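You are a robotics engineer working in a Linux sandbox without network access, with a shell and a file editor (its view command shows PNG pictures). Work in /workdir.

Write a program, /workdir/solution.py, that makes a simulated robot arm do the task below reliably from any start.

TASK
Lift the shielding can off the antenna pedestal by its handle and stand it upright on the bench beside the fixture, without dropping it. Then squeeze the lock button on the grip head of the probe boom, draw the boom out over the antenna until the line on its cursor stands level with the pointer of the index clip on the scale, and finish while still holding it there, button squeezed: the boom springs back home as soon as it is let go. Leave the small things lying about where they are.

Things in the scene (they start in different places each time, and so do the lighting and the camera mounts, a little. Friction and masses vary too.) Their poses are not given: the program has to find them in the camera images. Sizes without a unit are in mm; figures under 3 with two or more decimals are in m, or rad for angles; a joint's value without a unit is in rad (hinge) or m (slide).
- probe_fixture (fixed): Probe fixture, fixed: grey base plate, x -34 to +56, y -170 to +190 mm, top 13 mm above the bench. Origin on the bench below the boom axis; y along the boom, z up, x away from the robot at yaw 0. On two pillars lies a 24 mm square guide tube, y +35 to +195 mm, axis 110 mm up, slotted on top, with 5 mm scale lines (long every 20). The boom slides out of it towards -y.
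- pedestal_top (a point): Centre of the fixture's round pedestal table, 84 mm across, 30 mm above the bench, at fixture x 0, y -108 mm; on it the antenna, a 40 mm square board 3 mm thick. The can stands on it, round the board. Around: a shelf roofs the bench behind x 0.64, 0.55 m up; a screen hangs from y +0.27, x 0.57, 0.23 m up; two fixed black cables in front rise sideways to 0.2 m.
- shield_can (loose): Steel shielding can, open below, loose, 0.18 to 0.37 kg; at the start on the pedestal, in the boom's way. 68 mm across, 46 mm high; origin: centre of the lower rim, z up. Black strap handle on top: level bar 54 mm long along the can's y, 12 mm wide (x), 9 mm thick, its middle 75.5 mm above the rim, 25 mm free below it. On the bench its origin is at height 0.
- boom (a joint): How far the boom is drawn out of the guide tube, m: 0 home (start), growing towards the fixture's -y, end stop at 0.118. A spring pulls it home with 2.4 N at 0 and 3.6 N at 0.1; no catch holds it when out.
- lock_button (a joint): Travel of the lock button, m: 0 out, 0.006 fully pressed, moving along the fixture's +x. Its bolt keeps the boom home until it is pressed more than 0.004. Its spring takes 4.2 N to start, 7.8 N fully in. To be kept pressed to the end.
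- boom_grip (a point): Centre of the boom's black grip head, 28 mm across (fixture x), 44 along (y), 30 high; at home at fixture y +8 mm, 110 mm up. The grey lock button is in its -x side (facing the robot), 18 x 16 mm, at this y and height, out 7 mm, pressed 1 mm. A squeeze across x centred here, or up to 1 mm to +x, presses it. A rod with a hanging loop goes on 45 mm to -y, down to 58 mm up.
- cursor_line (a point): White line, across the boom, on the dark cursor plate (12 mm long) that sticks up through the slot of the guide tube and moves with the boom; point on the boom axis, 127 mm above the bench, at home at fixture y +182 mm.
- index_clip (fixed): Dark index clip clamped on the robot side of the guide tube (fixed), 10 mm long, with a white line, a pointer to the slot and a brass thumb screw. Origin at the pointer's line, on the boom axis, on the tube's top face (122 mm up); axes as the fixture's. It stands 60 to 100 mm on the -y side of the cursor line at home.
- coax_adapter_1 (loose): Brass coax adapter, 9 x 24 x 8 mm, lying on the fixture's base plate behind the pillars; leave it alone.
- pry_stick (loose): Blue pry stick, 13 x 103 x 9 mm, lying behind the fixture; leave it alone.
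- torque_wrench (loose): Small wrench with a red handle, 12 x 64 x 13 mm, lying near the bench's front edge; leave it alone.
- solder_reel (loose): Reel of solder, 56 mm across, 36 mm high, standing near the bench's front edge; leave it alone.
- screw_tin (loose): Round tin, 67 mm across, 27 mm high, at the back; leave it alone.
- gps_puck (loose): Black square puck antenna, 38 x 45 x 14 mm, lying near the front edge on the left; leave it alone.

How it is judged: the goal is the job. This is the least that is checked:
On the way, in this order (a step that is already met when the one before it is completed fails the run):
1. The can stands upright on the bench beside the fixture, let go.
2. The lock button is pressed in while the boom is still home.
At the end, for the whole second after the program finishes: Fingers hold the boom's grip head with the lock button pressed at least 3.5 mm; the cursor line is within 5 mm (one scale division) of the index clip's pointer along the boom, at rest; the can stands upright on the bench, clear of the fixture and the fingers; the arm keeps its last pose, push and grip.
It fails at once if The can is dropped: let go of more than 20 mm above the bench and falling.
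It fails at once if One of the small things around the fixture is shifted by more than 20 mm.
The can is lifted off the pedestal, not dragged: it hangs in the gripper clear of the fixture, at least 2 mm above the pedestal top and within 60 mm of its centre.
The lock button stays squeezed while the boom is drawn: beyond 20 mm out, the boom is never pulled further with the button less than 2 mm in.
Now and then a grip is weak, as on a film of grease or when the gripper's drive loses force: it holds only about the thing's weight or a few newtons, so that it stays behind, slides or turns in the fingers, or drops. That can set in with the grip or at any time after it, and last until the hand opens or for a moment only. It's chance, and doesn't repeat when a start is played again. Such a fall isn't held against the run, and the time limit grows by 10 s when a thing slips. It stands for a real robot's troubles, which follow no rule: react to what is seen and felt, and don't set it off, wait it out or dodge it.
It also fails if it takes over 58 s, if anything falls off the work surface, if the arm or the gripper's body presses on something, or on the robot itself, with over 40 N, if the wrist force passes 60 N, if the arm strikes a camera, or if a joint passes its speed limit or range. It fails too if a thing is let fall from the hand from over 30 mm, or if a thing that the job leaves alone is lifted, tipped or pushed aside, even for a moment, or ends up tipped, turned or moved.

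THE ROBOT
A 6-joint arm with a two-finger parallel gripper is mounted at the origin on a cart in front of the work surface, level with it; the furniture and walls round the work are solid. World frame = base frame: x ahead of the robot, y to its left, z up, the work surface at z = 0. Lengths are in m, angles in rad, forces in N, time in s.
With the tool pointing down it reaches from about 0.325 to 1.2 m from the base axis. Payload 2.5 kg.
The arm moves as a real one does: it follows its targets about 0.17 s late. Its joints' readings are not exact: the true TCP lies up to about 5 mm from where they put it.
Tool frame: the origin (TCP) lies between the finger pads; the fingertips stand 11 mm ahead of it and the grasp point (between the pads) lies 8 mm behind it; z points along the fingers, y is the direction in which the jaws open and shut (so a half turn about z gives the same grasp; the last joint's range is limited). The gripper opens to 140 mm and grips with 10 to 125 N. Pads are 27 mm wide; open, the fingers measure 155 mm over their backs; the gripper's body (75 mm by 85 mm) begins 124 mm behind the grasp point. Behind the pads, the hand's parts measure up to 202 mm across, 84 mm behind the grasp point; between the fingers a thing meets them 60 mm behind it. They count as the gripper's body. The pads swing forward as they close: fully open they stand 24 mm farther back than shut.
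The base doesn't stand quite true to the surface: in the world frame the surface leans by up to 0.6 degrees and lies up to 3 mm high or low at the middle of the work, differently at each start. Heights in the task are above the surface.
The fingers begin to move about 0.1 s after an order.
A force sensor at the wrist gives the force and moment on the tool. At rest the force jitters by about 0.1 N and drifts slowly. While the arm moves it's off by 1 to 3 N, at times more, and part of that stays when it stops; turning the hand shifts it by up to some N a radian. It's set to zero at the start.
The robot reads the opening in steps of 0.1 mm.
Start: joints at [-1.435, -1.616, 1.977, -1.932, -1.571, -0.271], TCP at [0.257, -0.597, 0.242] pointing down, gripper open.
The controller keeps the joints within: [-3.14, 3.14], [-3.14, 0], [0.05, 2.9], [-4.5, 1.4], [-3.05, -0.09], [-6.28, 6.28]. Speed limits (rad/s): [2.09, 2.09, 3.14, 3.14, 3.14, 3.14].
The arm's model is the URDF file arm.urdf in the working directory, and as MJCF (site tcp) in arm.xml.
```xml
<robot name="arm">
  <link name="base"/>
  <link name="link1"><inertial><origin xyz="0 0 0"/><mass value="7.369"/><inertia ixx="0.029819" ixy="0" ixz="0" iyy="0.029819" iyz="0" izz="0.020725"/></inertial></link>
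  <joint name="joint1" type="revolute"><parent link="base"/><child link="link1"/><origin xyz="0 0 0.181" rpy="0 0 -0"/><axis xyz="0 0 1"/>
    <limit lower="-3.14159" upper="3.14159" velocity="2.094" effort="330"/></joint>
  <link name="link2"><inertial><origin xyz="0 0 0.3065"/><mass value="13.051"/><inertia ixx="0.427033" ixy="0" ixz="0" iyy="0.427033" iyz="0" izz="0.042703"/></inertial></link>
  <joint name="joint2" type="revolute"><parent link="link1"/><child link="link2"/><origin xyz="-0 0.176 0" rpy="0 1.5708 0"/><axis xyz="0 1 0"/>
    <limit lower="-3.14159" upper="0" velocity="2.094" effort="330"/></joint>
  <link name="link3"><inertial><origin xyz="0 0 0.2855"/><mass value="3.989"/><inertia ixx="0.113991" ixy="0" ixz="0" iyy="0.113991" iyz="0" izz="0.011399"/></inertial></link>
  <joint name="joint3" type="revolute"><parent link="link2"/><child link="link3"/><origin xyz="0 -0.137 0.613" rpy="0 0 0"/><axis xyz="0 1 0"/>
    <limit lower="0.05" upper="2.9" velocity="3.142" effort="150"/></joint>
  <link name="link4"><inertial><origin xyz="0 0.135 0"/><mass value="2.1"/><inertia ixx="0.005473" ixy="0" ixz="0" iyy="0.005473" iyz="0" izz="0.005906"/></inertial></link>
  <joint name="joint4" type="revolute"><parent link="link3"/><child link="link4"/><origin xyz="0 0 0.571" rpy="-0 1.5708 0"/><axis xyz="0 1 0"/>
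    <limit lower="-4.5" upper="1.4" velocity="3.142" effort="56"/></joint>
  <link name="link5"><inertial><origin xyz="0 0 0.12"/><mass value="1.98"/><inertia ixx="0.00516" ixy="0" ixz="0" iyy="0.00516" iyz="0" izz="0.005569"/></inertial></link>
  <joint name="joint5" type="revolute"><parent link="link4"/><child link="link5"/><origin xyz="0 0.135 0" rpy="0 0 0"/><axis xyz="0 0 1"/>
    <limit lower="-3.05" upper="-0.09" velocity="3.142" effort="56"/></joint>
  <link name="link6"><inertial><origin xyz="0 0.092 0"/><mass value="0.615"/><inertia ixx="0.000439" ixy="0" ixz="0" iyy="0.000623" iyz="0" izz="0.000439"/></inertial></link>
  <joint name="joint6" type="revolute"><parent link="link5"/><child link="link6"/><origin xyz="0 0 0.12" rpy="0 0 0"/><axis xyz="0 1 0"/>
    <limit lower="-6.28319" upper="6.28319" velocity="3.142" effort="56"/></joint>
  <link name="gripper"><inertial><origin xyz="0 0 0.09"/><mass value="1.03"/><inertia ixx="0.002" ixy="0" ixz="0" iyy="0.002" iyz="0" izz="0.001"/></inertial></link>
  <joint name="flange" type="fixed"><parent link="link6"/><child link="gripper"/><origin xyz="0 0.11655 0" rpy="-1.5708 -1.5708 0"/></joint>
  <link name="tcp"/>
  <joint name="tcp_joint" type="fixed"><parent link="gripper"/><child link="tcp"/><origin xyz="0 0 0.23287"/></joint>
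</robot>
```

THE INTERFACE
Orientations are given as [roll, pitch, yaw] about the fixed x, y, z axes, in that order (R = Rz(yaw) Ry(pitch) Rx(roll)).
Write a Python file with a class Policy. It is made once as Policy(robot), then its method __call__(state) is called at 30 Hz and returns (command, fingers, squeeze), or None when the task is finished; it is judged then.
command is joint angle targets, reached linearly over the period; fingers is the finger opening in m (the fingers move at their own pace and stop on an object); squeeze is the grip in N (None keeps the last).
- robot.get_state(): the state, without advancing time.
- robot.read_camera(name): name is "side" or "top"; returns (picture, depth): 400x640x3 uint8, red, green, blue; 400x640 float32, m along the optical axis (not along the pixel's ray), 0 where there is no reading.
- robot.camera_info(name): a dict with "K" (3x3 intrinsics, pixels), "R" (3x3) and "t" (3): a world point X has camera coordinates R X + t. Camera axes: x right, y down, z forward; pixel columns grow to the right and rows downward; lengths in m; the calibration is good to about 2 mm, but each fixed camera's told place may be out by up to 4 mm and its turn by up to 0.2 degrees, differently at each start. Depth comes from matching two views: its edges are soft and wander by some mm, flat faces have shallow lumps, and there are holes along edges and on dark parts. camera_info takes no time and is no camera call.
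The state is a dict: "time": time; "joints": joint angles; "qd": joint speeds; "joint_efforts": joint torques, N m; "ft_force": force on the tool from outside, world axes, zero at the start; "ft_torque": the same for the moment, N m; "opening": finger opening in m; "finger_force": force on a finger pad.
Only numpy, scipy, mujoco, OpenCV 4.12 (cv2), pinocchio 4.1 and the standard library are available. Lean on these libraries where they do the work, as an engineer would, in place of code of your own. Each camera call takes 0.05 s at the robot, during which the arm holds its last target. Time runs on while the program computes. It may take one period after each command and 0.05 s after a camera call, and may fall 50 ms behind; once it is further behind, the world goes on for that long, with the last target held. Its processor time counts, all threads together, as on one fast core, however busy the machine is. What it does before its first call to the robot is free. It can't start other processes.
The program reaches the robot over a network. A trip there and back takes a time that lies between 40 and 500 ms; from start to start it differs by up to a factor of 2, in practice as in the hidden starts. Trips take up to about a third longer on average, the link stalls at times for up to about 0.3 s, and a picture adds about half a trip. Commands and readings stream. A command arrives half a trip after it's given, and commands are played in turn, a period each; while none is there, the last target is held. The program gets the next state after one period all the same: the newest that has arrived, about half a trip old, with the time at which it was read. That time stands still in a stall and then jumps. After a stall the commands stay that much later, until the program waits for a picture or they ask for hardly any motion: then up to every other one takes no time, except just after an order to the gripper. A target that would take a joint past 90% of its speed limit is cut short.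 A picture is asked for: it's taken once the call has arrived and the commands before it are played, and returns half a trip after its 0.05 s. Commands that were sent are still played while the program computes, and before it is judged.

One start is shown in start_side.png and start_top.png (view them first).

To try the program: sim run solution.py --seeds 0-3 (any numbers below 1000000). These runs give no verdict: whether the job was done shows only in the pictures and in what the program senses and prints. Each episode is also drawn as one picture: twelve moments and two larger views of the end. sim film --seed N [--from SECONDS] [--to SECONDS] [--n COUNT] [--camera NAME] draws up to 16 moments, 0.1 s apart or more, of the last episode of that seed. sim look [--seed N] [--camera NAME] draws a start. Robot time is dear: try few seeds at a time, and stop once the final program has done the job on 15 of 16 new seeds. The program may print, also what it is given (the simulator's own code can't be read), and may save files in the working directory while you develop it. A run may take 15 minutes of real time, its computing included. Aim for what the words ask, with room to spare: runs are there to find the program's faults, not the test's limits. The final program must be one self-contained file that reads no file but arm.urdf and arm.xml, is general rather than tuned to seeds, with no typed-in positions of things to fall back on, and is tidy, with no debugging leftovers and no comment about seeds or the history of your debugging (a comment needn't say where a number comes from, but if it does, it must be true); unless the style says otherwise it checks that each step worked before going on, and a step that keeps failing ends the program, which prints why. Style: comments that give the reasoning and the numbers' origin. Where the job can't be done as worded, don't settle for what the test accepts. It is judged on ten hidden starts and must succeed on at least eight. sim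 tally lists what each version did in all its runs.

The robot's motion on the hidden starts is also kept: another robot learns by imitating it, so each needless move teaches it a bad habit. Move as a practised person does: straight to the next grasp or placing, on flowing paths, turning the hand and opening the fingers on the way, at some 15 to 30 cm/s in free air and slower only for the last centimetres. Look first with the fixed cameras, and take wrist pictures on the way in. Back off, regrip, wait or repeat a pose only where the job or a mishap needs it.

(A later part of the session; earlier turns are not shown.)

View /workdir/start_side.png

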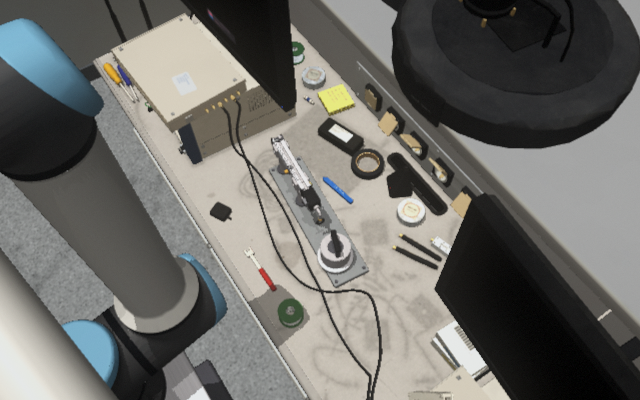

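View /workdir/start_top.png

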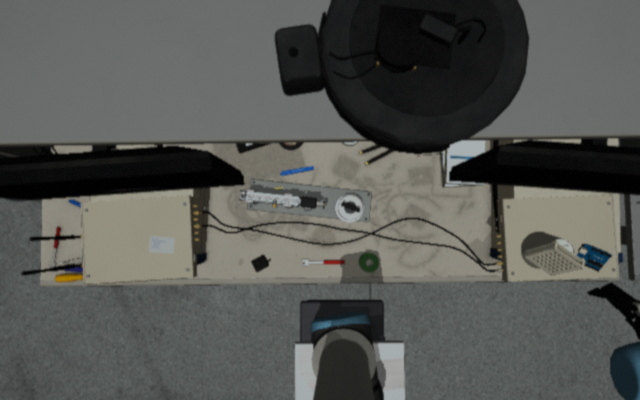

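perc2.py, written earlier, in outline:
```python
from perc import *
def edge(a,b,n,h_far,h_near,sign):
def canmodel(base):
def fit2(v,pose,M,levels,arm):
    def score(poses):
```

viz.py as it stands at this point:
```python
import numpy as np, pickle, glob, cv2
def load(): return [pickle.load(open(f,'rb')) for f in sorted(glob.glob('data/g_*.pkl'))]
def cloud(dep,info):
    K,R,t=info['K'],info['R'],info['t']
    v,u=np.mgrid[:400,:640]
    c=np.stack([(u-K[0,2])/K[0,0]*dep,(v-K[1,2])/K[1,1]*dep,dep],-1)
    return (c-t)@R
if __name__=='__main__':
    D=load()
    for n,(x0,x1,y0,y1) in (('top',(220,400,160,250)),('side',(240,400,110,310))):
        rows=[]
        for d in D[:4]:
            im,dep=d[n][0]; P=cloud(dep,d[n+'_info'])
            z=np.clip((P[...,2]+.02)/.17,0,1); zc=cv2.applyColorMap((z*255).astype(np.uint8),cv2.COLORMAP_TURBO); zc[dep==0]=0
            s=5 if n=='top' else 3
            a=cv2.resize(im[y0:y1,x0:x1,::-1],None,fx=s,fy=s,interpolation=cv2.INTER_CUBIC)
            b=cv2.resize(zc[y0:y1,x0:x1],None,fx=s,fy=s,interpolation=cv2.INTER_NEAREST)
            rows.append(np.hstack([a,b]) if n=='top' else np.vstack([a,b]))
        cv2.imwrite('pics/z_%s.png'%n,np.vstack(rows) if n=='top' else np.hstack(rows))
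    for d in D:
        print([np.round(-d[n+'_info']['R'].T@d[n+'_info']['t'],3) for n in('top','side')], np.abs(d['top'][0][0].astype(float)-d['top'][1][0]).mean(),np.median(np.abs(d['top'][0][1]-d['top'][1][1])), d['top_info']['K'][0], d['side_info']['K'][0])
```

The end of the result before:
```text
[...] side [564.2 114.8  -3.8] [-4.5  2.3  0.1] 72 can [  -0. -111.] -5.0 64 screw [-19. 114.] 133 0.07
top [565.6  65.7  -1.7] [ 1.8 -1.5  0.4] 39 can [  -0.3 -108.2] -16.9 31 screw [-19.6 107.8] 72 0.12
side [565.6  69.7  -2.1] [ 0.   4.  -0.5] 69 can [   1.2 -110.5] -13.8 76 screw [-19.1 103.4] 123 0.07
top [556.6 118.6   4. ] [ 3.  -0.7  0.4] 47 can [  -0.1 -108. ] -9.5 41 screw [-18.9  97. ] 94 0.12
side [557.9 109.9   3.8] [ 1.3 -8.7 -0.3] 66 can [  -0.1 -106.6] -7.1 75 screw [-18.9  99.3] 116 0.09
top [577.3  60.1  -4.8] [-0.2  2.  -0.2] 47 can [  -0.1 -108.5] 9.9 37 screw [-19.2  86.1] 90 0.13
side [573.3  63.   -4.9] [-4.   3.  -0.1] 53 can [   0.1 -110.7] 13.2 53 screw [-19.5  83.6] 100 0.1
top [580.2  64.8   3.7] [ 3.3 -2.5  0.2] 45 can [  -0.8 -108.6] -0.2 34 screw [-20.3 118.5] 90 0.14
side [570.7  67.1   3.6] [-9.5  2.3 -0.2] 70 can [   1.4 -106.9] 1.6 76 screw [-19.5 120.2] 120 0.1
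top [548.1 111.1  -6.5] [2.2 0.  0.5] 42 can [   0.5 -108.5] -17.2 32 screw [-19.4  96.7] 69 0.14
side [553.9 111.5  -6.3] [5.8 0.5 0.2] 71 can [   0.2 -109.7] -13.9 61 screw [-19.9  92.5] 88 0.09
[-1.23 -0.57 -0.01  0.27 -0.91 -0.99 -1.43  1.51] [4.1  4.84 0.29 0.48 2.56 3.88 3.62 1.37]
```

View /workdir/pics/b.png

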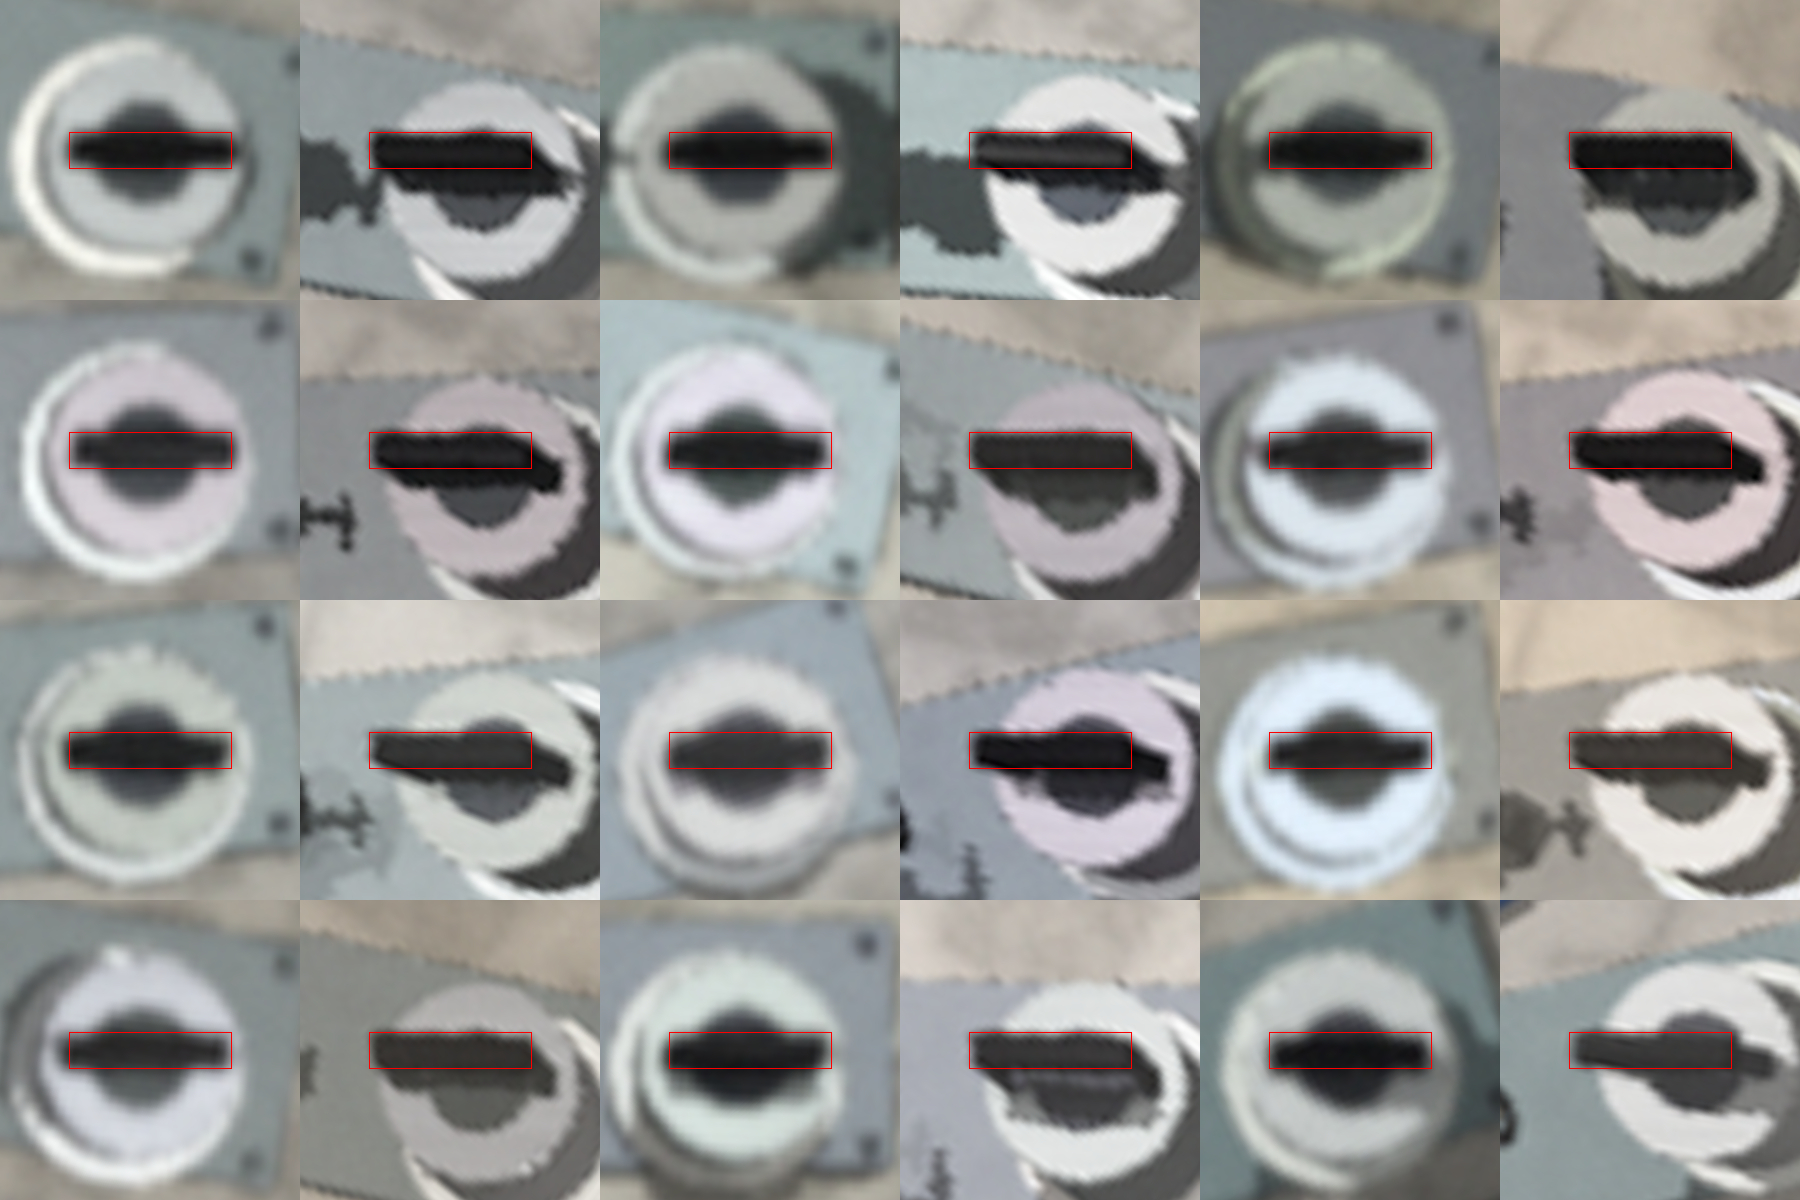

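```bash
cd /workdir; cat > free.py <<'E'
from perc2 import *
from viz import load
out=[]
D=load()
for d in D:
    v=View(*d['top'][0],d['top_info'])
    G=grid(np.arange(.72,.34,-.002),np.arange(.1,-.34,-.002))
    bench=np.median(v.rgb[v.inside&(abs(v.height)<.004)],0)
    rel=v.rgb/bench; g=rel.mean(2)
    thin=cv2.morphologyEx(g,cv2.MORPH_BLACKHAT,np.ones((5,5),np.uint8))>.3
    col=(rel.max(2)-rel.min(2))>.25
    hi=v.inside&(cv2.medianBlur(v.height.astype(np.float32),3)>.012)
    m=np.dstack([thin,col|(g<.3),hi]).astype(np.float32)*255
    out.append(np.hstack([np.clip(v.sample(v.rgb,G,0)[...,::-1]*1.3,0,255),np.clip(v.sample(m,G,0),0,255)]).astype(np.uint8))
cv2.imwrite('pics/a.png',cv2.resize(np.vstack([np.hstack(out[i:i+3]) for i in range(0,12,3)]),None,fx=1.4,fy=1.4))
# cable by voxel carving over all views
G=grid(np.arange(.38,.6,.002),np.arange(-.36,.0,.01)); hs=np.arange(0,.22,.002)
S=np.zeros((len(hs),)+G.shape[:2])
for d in D:
  for n in('top','side'):
    v=View(*d[n][0],d[n+'_info']); g=v.grey/np.median(v.grey[v.inside&(abs(v.height)<.004)])
    b=cv2.GaussianBlur(cv2.morphologyEx(g,cv2.MORPH_BLACKHAT,np.ones((5,5),np.uint8)),(0,0),1)
    for i,h in enumerate(hs): S[i]+=np.sqrt(np.clip(v.sample(b,G,h),0,1))
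for j in range(0,G.shape[1],2):
    s=S[:,:,j].copy(); r=[]
    for k in range(3):
        i,x=np.unravel_index(s.argmax(),s.shape); r.append((round(float(G[x,j,0]),3),round(float(hs[i]),3),round(float(s.max()),1))); s[max(i-8,0):i+8,max(x-5,0):x+5]=0
    print(round(G[0,j,1],2),r)
import mujoco
m=mujoco.MjModel.from_xml_path('arm.xml');dd=mujoco.MjData(m);dd.qpos[:]=D[0]['st']['joints'];mujoco.mj_forward(m,dd);print(dd.site_xpos,dd.site_xmat.reshape(3,3).round(2))
E
python free.py
```

View /workdir/pics/a.png

```text
-0.36 [(0.386, 0.09, 12.9), (0.388, 0.072, 12.4), (0.384, 0.106, 12.1)]
-0.34 [(0.38, 0.17, 13.5), (0.382, 0.152, 13.0), (0.396, 0.142, 12.9)]
-0.32 [(0.394, 0.206, 15.9), (0.396, 0.188, 15.2), (0.398, 0.17, 13.9)]
-0.3 [(0.416, 0.144, 15.0), (0.414, 0.16, 14.9), (0.418, 0.126, 14.7)]
-0.28 [(0.426, 0.13, 15.2), (0.428, 0.112, 14.8), (0.424, 0.146, 14.8)]
-0.26 [(0.432, 0.088, 14.0), (0.434, 0.07, 13.6), (0.43, 0.104, 13.4)]
-0.24 [(0.476, 0.186, 13.9), (0.434, 0.07, 13.8), (0.478, 0.168, 13.8)]
-0.22 [(0.488, 0.18, 14.0), (0.486, 0.196, 13.9), (0.49, 0.162, 13.9)]
-0.2 [(0.496, 0.19, 14.4), (0.494, 0.208, 14.2), (0.5, 0.166, 13.8)]
-0.18 [(0.506, 0.174, 13.4), (0.508, 0.156, 13.2), (0.502, 0.196, 13.2)]
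-0.16 [(0.444, 0.026, 13.7), (0.446, 0.008, 13.6), (0.508, 0.17, 13.5)]
-0.14 [(0.448, 0.008, 13.5), (0.506, 0.146, 13.4), (0.446, 0.028, 13.1)]
-0.12 [(0.452, 0.008, 13.7), (0.498, 0.12, 13.6), (0.45, 0.024, 13.5)]
-0.1 [(0.458, 0.0, 13.6), (0.456, 0.02, 13.5), (0.454, 0.134, 13.4)]
-0.08 [(0.46, 0.08, 14.1), (0.464, 0.0, 13.6), (0.462, 0.016, 13.3)]
-0.06 [(0.466, 0.032, 15.6), (0.468, 0.014, 14.5), (0.464, 0.048, 14.2)]
-0.04 [(0.472, 0.0, 13.7), (0.456, 0.018, 13.1), (0.47, 0.016, 12.9)]
-0.02 [(0.448, 0.008, 14.2), (0.476, 0.0, 13.6), (0.474, 0.016, 13.3)]
[[ 0.25717767 -0.59696326  0.24219969]] [[ 0.4  -0.92 -0.  ]
 [-0.92 -0.4   0.  ]
 [-0.    0.   -1.  ]]
```

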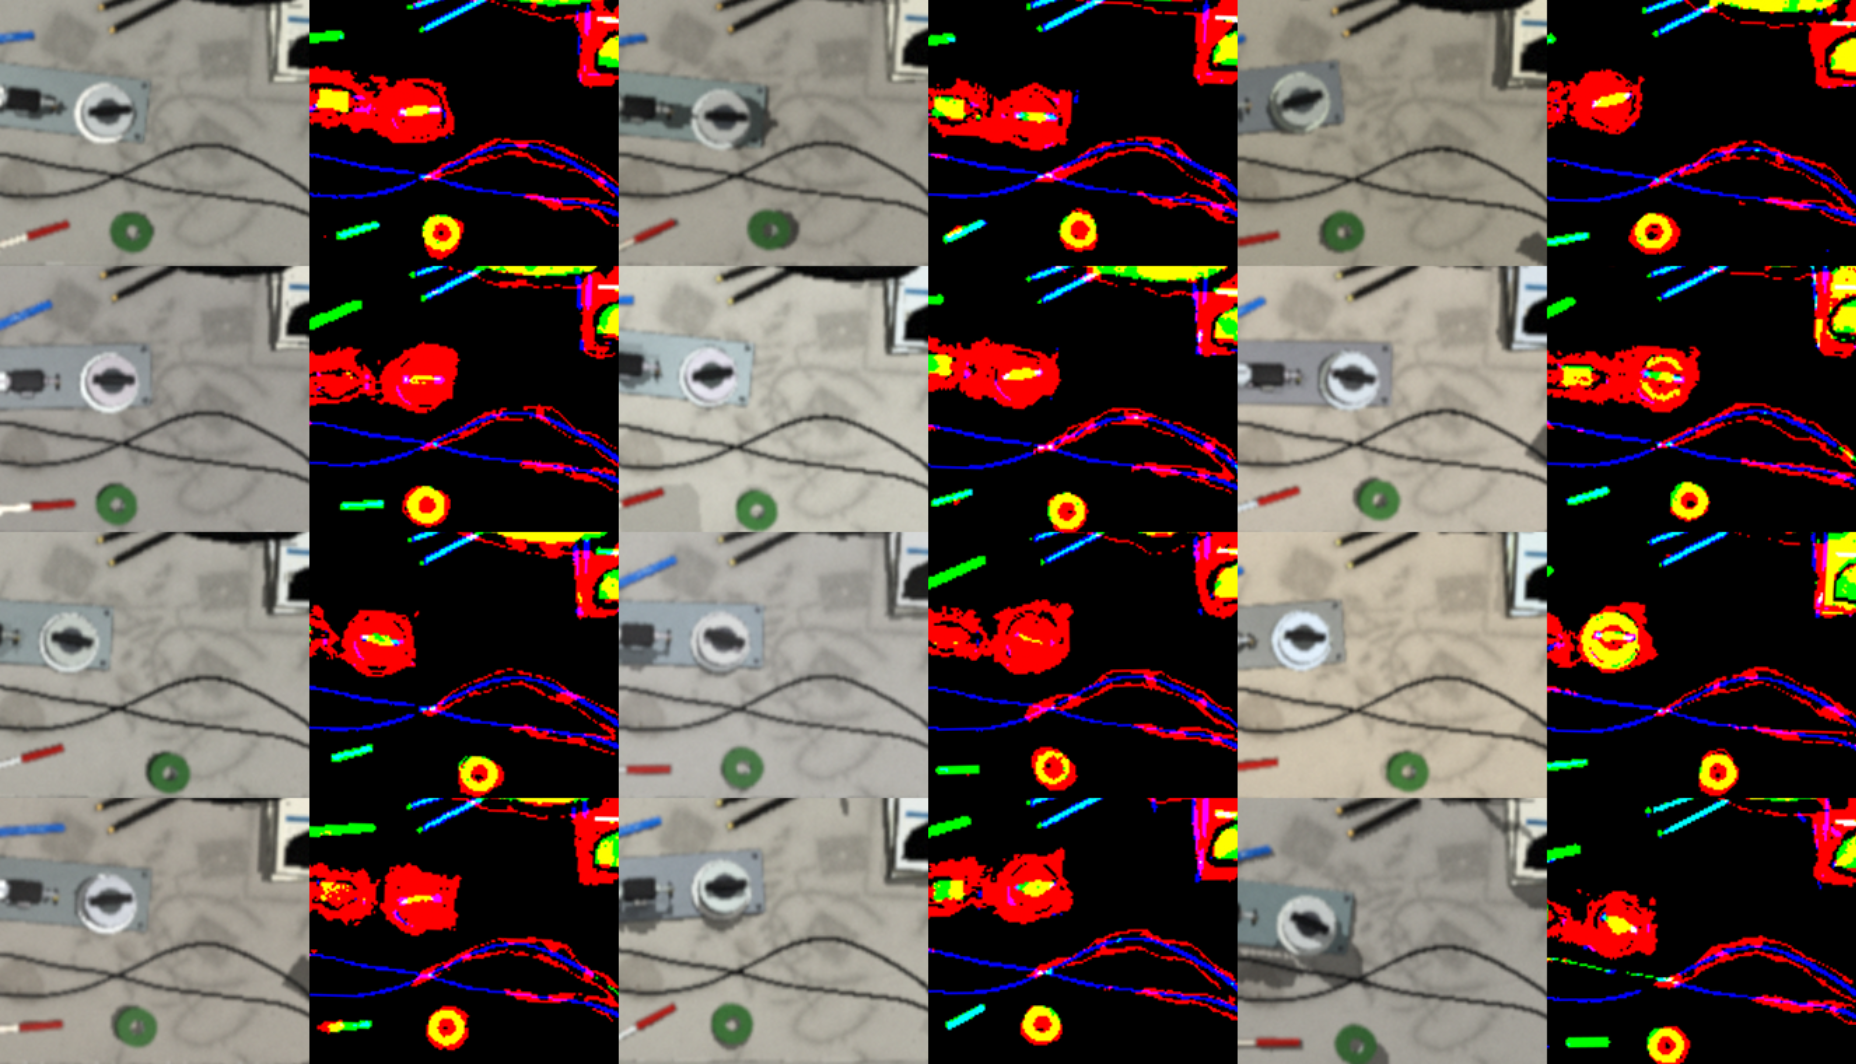

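```bash
cd /workdir; cat > solution.py <<'E'
import cv2
import mujoco
import numpy as np
from scipy import interpolate, ndimage

cv2.setNumThreads(1)
MM = 1e-3
DT = 1 / 30

PEDESTAL_Y, PEDESTAL_H = -108 * MM, 30 * MM
PLATE_X, PLATE_Y = (-34 * MM, 56 * MM), (-170 * MM, 190 * MM)
CAN_RADIUS, BAR_H = 34 * MM, 75.5 * MM
HEAD_Y, BOOM_H = 8 * MM, 110 * MM
CURSOR_HOME_Y = 182 * MM

class Failure(Exception):
    pass

def rot2(angle):
    c, s = np.cos(angle), np.sin(angle)
    return np.array([[c, -s], [s, c]])

def to_world(pose, xy):
    return np.asarray(xy) @ rot2(pose[2]).T + pose[:2]

def to_local(pose, xy):
    return (np.asarray(xy) - pose[:2]) @ rot2(pose[2])

def grid(*axes):
    return np.stack(np.meshgrid(*axes, indexing="ij"), -1)

class View:
    def __init__(self, picture, depth, info, plane=None):
        self.K, self.R, self.t = (np.asarray(info[k], float) for k in "KRt")
        self.eye = -self.R.T @ self.t
        self.rgb = picture.astype(np.float32)
        self.grey = self.rgb.mean(2)
        v, u = np.mgrid[:depth.shape[0], :depth.shape[1]]
        rays = np.stack([u, v, np.ones_like(u)], -1) @ np.linalg.inv(self.K).T
        self.xyz = (rays * depth[..., None] - self.t) @ self.R
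        x, y, z = np.moveaxis(self.xyz, -1, 0)
        self.inside = (depth > 0) & (x > 0.34) & (x < 0.75) & (y > -0.33) & (y < 0.37)
        self.plane = self.fit_bench(self.xyz[self.inside & (abs(z) < 0.025)][::5]) if plane is None else plane
        self.height = z - self.bench(self.xyz[..., :2])

    @staticmethod
    def fit_bench(points):
        A, z = np.c_[points[:, :2], np.ones(len(points))], points[:, 2]
        plane = np.array([0, 0, np.median(z)])
        for tolerance in (12 * MM, 7 * MM, 5 * MM, 5 * MM):
            keep = abs(A @ plane - z) < tolerance
            plane = np.linalg.lstsq(A[keep], z[keep], rcond=None)[0]
        return plane

    def bench(self, xy):
        return xy @ self.plane[:2] + self.plane[2]

    def sample(self, image, xy, height):
        points = np.concatenate([xy, (self.bench(xy) + height)[..., None]], -1)
        p = (points @ self.R.T + self.t) @ self.K.T
        uv = (p[..., :2] / p[..., 2:]).astype(np.float32)
        return cv2.remap(image, uv, None, cv2.INTER_CUBIC, borderMode=cv2.BORDER_REPLICATE)

    def blobs(self, low, high):
        mask = (self.inside & (self.height > low) & (self.height < high)).astype(np.uint8)
        count, labels = cv2.connectedComponents(cv2.morphologyEx(mask, cv2.MORPH_OPEN, np.ones((3, 3), np.uint8)))
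        return [np.c_[self.xyz[labels == i][:, :2], self.height[labels == i]] for i in range(1, count)]

def edge(start, end, count, top, bottom, sign):
    dx, dy = np.subtract(end, start) / np.linalg.norm(np.subtract(end, start))
    return np.c_[np.linspace(start, end, count) * MM, np.tile([dy, -dx, top * MM, bottom * MM, sign], (count, 1))]

BOOM_OUTLINE = np.vstack([
    edge((12, 78), (12, 155), 26, 122, 122, 1), edge((-12, 155), (-12, 78), 26, 122, 122, 1),
    edge((12, 37), (12, 47), 4, 122, 122, 1), edge((-12, 47), (-12, 37), 4, 122, 122, 1),
    edge((-11, 35), (-7, 35), 4, 122, 122, 1), edge((7, 35), (11, 35), 4, 122, 122, 1),
    edge((14, -11), (14, 27), 13, 125, 95, -1), edge((-14, 27), (-14, -11), 13, 125, 95, -1),
    edge((4, 30), (-4, 30), 6, 125, 125, -1), edge((-12, -14), (12, -14), 12, 125, 95, -1)])

def can_outline(base):
    a = np.linspace(0, 2 * np.pi, 36, endpoint=False)
    ring = np.c_[np.cos(a), np.sin(a)]
    outline = np.vstack([
        edge((6, -25), (6, 25), 18, 80, 71, -1), edge((-6, 25), (-6, -25), 18, 80, 71, -1),
        edge((4, 27), (-4, 27), 5, 80, 46, -1), edge((-4, -27), (4, -27), 5, 80, 46, -1),
        np.c_[CAN_RADIUS * ring, ring, np.tile([46 * MM, 46 * MM, 0], (len(a), 1))]])
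    outline[:, 4:6] += base
    return outline

def fit_outline(view, outline, pose, reach, turn):
    points, normals, top, bottom, sign = outline[:, :2], outline[:, 2:4], *outline[:, 4:].T
    facing = (normals * (to_local(pose, view.eye[:2]) - points)).sum(1) > 0
    heights = np.where(facing, bottom, top)
    lever = np.linalg.norm(points, axis=1).max()

    def contrast(poses):
        c, s = np.cos(poses[:, 2:]), np.sin(poses[:, 2:])
        inner, outer = (view.sample(view.grey, np.stack([c * x - s * y, s * x + c * y], -1) + poses[:, None, :2], heights)
                        for x, y in ((points - 2 * MM * normals).T, (points + 2 * MM * normals).T))
        return np.where(sign == 0, abs(inner - outer), (inner - outer) * sign).mean(1)

    for step in (2 * MM, 0.7 * MM, 0.25 * MM):
        shifts, turns = (np.arange(-round(span / step), round(span / step) + 1) * step for span in (reach, turn * lever))
        poses = pose + grid(shifts, shifts, turns / lever).reshape(-1, 3)
        scores = contrast(poses)
        pose, reach, turn = poses[scores.argmax()], step, step / lever
    return pose, scores.max()

def rough_fixture(view):
    blobs = view.blobs(55 * MM, 140 * MM)
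    if len(blobs) < 2:
        raise Failure("x")
    tube = max(blobs, key=lambda p: (p[:, 2] > 112 * MM).sum())
    can = max((p for p in blobs if p is not tube), key=lambda p: ((p[:, 2] > 66 * MM) & (p[:, 2] < 110 * MM)).sum())
    centre = can[:, :2].mean(0)
    axis = tube[tube[:, 2] > 105 * MM, :2].mean(0) - centre
    axis /= np.linalg.norm(axis)
    return np.r_[centre - PEDESTAL_Y * axis, np.arctan2(-axis[0], axis[1])]

def find_clip(view, fixture):
    cells = grid(np.arange(-28, -11, 0.5), np.arange(72, 132, 0.5)) * MM
    colour = view.sample(view.rgb, to_world(fixture, cells), 115 * MM)
    brass = cv2.GaussianBlur(colour[..., :2].mean(2) - colour[..., 2], (0, 0), 2)
    brass -= np.median(brass)
    labels, _ = ndimage.label(brass > brass.max() / 2)
    screw = labels == labels.flat[brass.argmax()]
    return np.average(cells[screw][:, 1], weights=brass[screw] - brass.max() / 2)

def free_spot(top, fixture, near):
    step = 2 * MM
    cells = grid(np.arange(0.34, 0.75, step), np.arange(-0.33, 0.37, step))
    shade = top.rgb / np.median(top.rgb[top.inside & (abs(top.height) < 4 * MM)], 0)
    thin = cv2.morphologyEx(shade.mean(2), cv2.MORPH_BLACKHAT, np.ones((5, 5), np.uint8)) > 0.3
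    coloured = np.ptp(shade, axis=2) > 0.25
    raised = top.inside & (cv2.medianBlur(top.height.astype(np.float32), 3) > 15 * MM)
    clutter = top.sample((thin | coloured | raised).astype(np.float32), cells, 0) > 0.5
    local = to_local(fixture, cells)
    low, high = np.transpose([PLATE_X, PLATE_Y])
    to_plate = np.linalg.norm(local - np.clip(local, low, high), axis=-1)
    clutter &= to_plate > 20 * MM
    clutter[0] = True
    smooth = cv2.morphologyEx(top.height.astype(np.float32), cv2.MORPH_GRADIENT, np.ones((3, 3), np.uint8)) < 0.05
    tall = np.zeros(clutter.shape, bool)
    points = top.xyz[top.inside & smooth & (top.height > 0.2) & (top.height < 0.6) & (top.xyz[..., 0] < 0.625) & (abs(top.xyz[..., 1]) > 0.2)]
    tall[tuple(((points[:, :2] - cells[0, 0]) / step).astype(int).T)] = True
    margin = np.minimum.reduce([
        to_plate - CAN_RADIUS,
        ndimage.distance_transform_edt(~clutter) * step - 65 * MM,
        ndimage.distance_transform_edt(~tall) * step - 50 * MM,
        0.64 - cells[..., 0]])
    good = margin >= min(margin.max() - 1 * MM, 22 * MM)
    spots = cells[good]
    return spots[np.linalg.norm(spots - near, axis=1).argmin()], margin.max()

class Arm:
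    def __init__(self):
        self.model = mujoco.MjModel.from_xml_path("arm.xml")
        self.data = mujoco.MjData(self.model)

    def frame(self, q):
        self.data.qpos[:] = q
        mujoco.mj_kinematics(self.model, self.data)
        return self.data.site_xpos[0].copy(), self.data.site_xmat[0].reshape(3, 3).copy()

    def pose(self, q):
        position, R = self.frame(q)
        return np.r_[position, np.arctan2(-R[1, 1], -R[0, 1])]

    def solve(self, pose, q):
        c, s = np.cos(pose[3]), np.sin(pose[3])
        goal = np.array([[s, -c, 0], [-c, -s, 0], [0, 0, -1]])
        J = np.zeros((6, 6))
        for _ in range(3):
            position, R = self.frame(q)
            mujoco.mj_comPos(self.model, self.data)
            mujoco.mj_jacSite(self.model, self.data, J[:3], J[3:], 0)
            q = q + np.linalg.solve(J, np.r_[pose[:3] - position, np.cross(R.T, goal.T).sum(0) / 2])
        return q

def trajectory(corners, speed, landing=0.05, accel=0.7):
    corners = np.array(corners)
    degree = min(2, len(corners) - 1)
    knots = np.r_[[0] * degree, np.linspace(0, 1, len(corners) - degree + 1), [1] * degree]
    path = interpolate.BSpline(knots, corners, degree)(np.linspace(0, 1, 400))
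    steps = np.diff(path[:, :3], axis=0)
    ds = np.linalg.norm(steps, axis=1) + 1e-9
    s = np.r_[0, np.cumsum(ds)]
    bend = np.linalg.norm(np.diff(steps / ds[:, None], axis=0), axis=1) / ds[1:]
    limit = np.r_[0, np.minimum(speed ** 2, accel / (bend + 1e-6)), 0]
    limit = np.where(s[-1] - s < 15 * MM, np.minimum(limit, landing ** 2), limit)
    v = np.sqrt((limit + 2 * accel * abs(s[:, None] - s)).min(1))
    t = np.r_[0, np.cumsum(2 * ds / (v[1:] + v[:-1]))]
    ticks = np.arange(-1, np.ceil(t[-1] / DT) + 3) * DT
    poses = np.column_stack([np.interp(ticks, t, column) for column in path.T])
    return ndimage.uniform_filter1d(poses, 5, axis=0, mode="nearest")

class Policy:
    def __init__(self, robot):
        self.robot, self.arm = robot, Arm()
        self.script = self.job()

    def __call__(self, state):
        self.state = state
        try:
            next(self.script)
        except StopIteration:
            return None
        except Failure as why:
            print("Stopped:", why)
            return None
        self.q = self.arm.solve(self.target, self.q)
        return self.q, self.fingers, self.squeeze

    def say(self, *a):
        print("%5.2f" % self.state["time"], *a)

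    def look(self, name, plane=None):
        return View(*self.robot.read_camera(name), self.robot.camera_info(name), plane)

    def at(self, xy, height, yaw):
        return np.r_[xy, xy @ self.plane[:2] + self.plane[2] + height, yaw]

    def move(self, corners, speed, **kw):
        for self.target in trajectory([self.target, *corners], speed, **kw):
            yield

    def wait(self, seconds):
        for _ in range(round(seconds / DT)):
            yield

    def job(self):
        self.q = np.array(self.state["joints"])
        self.target = self.arm.pose(self.q)
        self.fingers, self.squeeze = 0.055, 20
        top, side = self.look("top"), self.look("side")
        ft, _ = fit_outline(top, BOOM_OUTLINE, rough_fixture(top), 10 * MM, 0.06)
        fs, _ = fit_outline(side, BOOM_OUTLINE, ft, 14 * MM, 0.015)
        ct, _ = fit_outline(top, can_outline(PEDESTAL_H), np.r_[to_world(ft, (0, PEDESTAL_Y)), ft[2]], 6 * MM, 0.7)
        fixture = (ft + fs) / 2
        can = np.r_[to_world(fixture, to_local(ft, ct[:2])), ct[2]]
        self.plane = (top.plane + side.plane) / 2
        clip = find_clip(top, ft)
        spot, margin = free_spot(top, ft, ct[:2])
        spot = to_world(fixture, to_local(ft, spot))
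        self.say(ft, fs, can, clip, find_clip(side, fs), spot, margin)
        self.info = dict(ft=ft, fs=fs, clip=clip, plane=top.plane, fixture=fixture)
        x, y, z, yaw = self.target
        grasp = self.at(can[:2], PEDESTAL_H + BAR_H - 6 * MM, can[2])
        up = np.array([0, 0, 1, 0])
        yield from self.move([[x, -0.30, 0.26, (yaw + can[2]) / 2], grasp + [-0.10, -0.02, 0.10, 0], grasp + 0.05 * up, grasp], 0.3)
        yield from self.wait(0.1)
        self.say("close")
        self.fingers = 0
        yield from self.wait(1.2)
        self.say("lift")
        down = self.at(spot, BAR_H - 6 * MM, fixture[2])
        yield from self.move([grasp + 0.04 * up, (grasp + 0.04 * up) * 0.8 + 0.2 * np.r_[down[:2], grasp[2] + 0.04, down[3]], np.r_[down[:2], grasp[2] + 0.04, down[3]], down + 0.005 * up], 0.15)
        self.say("feel")
        f0 = self.state["ft_force"][2]
        while self.state["ft_force"][2] - f0 < 5 and self.target[2] > down[2] - 0.005:
            self.target = self.target - 0.008 * DT * up
            yield
        yield from self.wait(0.5)
        self.say("open")
        self.fingers = 0.04
        yield from self.wait(0.5)
        head = lambda y, h=BOOM_H - 7 * MM: self.at(to_world(fixture, (0, y)), h, fixture[2])
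        for i, _ in enumerate(self.move([self.target + 0.045 * up, head(-0.13, 0.115), head(-0.08), head(HEAD_Y)], 0.22)):
            if i == 20:
                self.fingers = 0.075
            yield
        yield from self.wait(0.5)
        self.look("top")
        self.say("squeeze")
        across = np.r_[np.cos(fixture[2]), np.sin(fixture[2]), 0, 0]
        f0 = self.state["ft_force"]
        self.fingers, self.squeeze = 0, 15
        yield from self.wait(1.2)
        self.say("centre")
        for _ in range(75):
            f = (self.state["ft_force"] - f0) @ across[:3]
            self.target = self.target + across * np.clip(f * 0.2 * MM, -0.005, 0.005) * DT
            yield
        self.squeeze = 40
        yield from self.wait(0.6)
        self.say("draw")
        shift = 0
        for p in trajectory([self.target, self.target + head(HEAD_Y - CURSOR_HOME_Y + clip) - head(HEAD_Y)], 0.08):
            f = (self.state["ft_force"] - f0) @ across[:3]
            shift += np.clip(f * 0.1 * MM, -0.005, 0.005) * DT
            self.target = p + shift * across
            yield
        yield from self.wait(0.6)
        self.look("top"), self.look("side")
        self.say("done")
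E
cat > dev.py <<'E'
import sys, pickle, time, os, numpy as np
sys.path.insert(0,'/workdir')
import solution as S
class Spy:
    def __init__(s,r,p): s.r,s.p=r,p
    def __getattr__(s,n): return getattr(s.r,n)
    def read_camera(s,n):
        o=s.r.read_camera(n); s.p.pics.append((s.p.state['time'],n,o,s.r.camera_info(n))); return o
class Policy(S.Policy):
    def __init__(s,robot):
        s.log=[];s.pics=[]; super().__init__(Spy(robot,s))
    def __call__(s,st):
        o=super().__call__(st)
        s.log.append((st,s.target.copy(),s.fingers,s.squeeze))
        if o is None:
            f='/workdir/data/r_%d.pkl'%int(time.time()*1000); print(f)
            pickle.dump(dict(log=s.log,pics=s.pics,info=getattr(s,'info',None)),open(f,'wb'))
        return o
E
cat > off.py <<'E'
from solution import *
from viz import load
import time
np.set_printoptions(suppress=True,linewidth=200,precision=1)
for d in load():
    t=time.time()
    top,side=(View(*d[n][0],d[n+'_info']) for n in('top','side'))
    ft,a=fit_outline(top, BOOM_OUTLINE, rough_fixture(top), 10 * MM, 0.06)
    fs,b=fit_outline(side, BOOM_OUTLINE, ft, 14 * MM, 0.015)
    ct,c=fit_outline(top, can_outline(PEDESTAL_H), np.r_[to_world(ft, (0, PEDESTAL_Y)), ft[2]], 6 * MM, 0.7)
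    sp,m=free_spot(top,ft,ct[:2])
    print(ft*[1e3,1e3,57.3],(fs-ft)*[1e3,1e3,57.3],to_local(ft,ct[:2])*1e3,np.array([find_clip(top,ft),find_clip(side,fs)])*1e3,sp*1e3,round(m*1e3),round(time.time()-t,2))
E
python off.py
```

```text
[569.6  61.9  -7. ] [-5.   1.7  0.4] [  -0.6 -106.5] [118.1 118.5] [ 614. -168.] 22 0.3
[559.1  63.9  -5.6] [-2.   1.8  0.3] [  -0.4 -108. ] [111.9 111.4] [ 608. -166.] 24 0.28
[562.  121.1   6.3] [ 3.3 -7.5 -0.6] [  -1.3 -107.9] [98.2 98.9] [ 590. -104.] 27 0.25
[549.4  56.4   1.1] [-0.2 -2.  -0.2] [   0. -106.] [98.1 98.7] [ 604. -168.] 21 0.25
[572.7  82.4  -6. ] [ 1.3 -3.5  0.2] [   0.  -108.2] [96.7 96.8] [ 604. -150.] 25 0.26
[556.8  51.7  -1.1] [-3.  -4.2  0.4] [   0.7 -107.7] [91.  91.2] [ 606. -172.] 18 0.24
[567.1 111.3  -3.9] [-3.8 -0.5  0.2] [   0.4 -108. ] [116.2 117. ] [ 596. -118.] 27 0.25
[566.3  65.9  -1.5] [-0.2  0.  -0.7] [  -0.7 -108.5] [107.5 106.7] [ 612. -162.] 24 0.25
[557.  118.3   4. ] [ 1.  -7.1 -0.1] [   0.  -107.8] [97.2 98.3] [ 592. -106.] 28 0.24
[578.3  57.6  -4.7] [-4.   0.9 -0.1] [  -0.4 -106.7] [87.7 87.1] [ 604. -168.] 19 0.24
[580.7  65.5   3.6] [-9.5  3.   0. ] [  -0.3 -108.9] [118.2 118.8] [ 616. -158.] 22 0.24
[548.1 111.8  -6.5] [ 4.7 -1.8  0.2] [   0.6 -109. ] [96.5 94.3] [ 598. -126.] 27 0.24
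```

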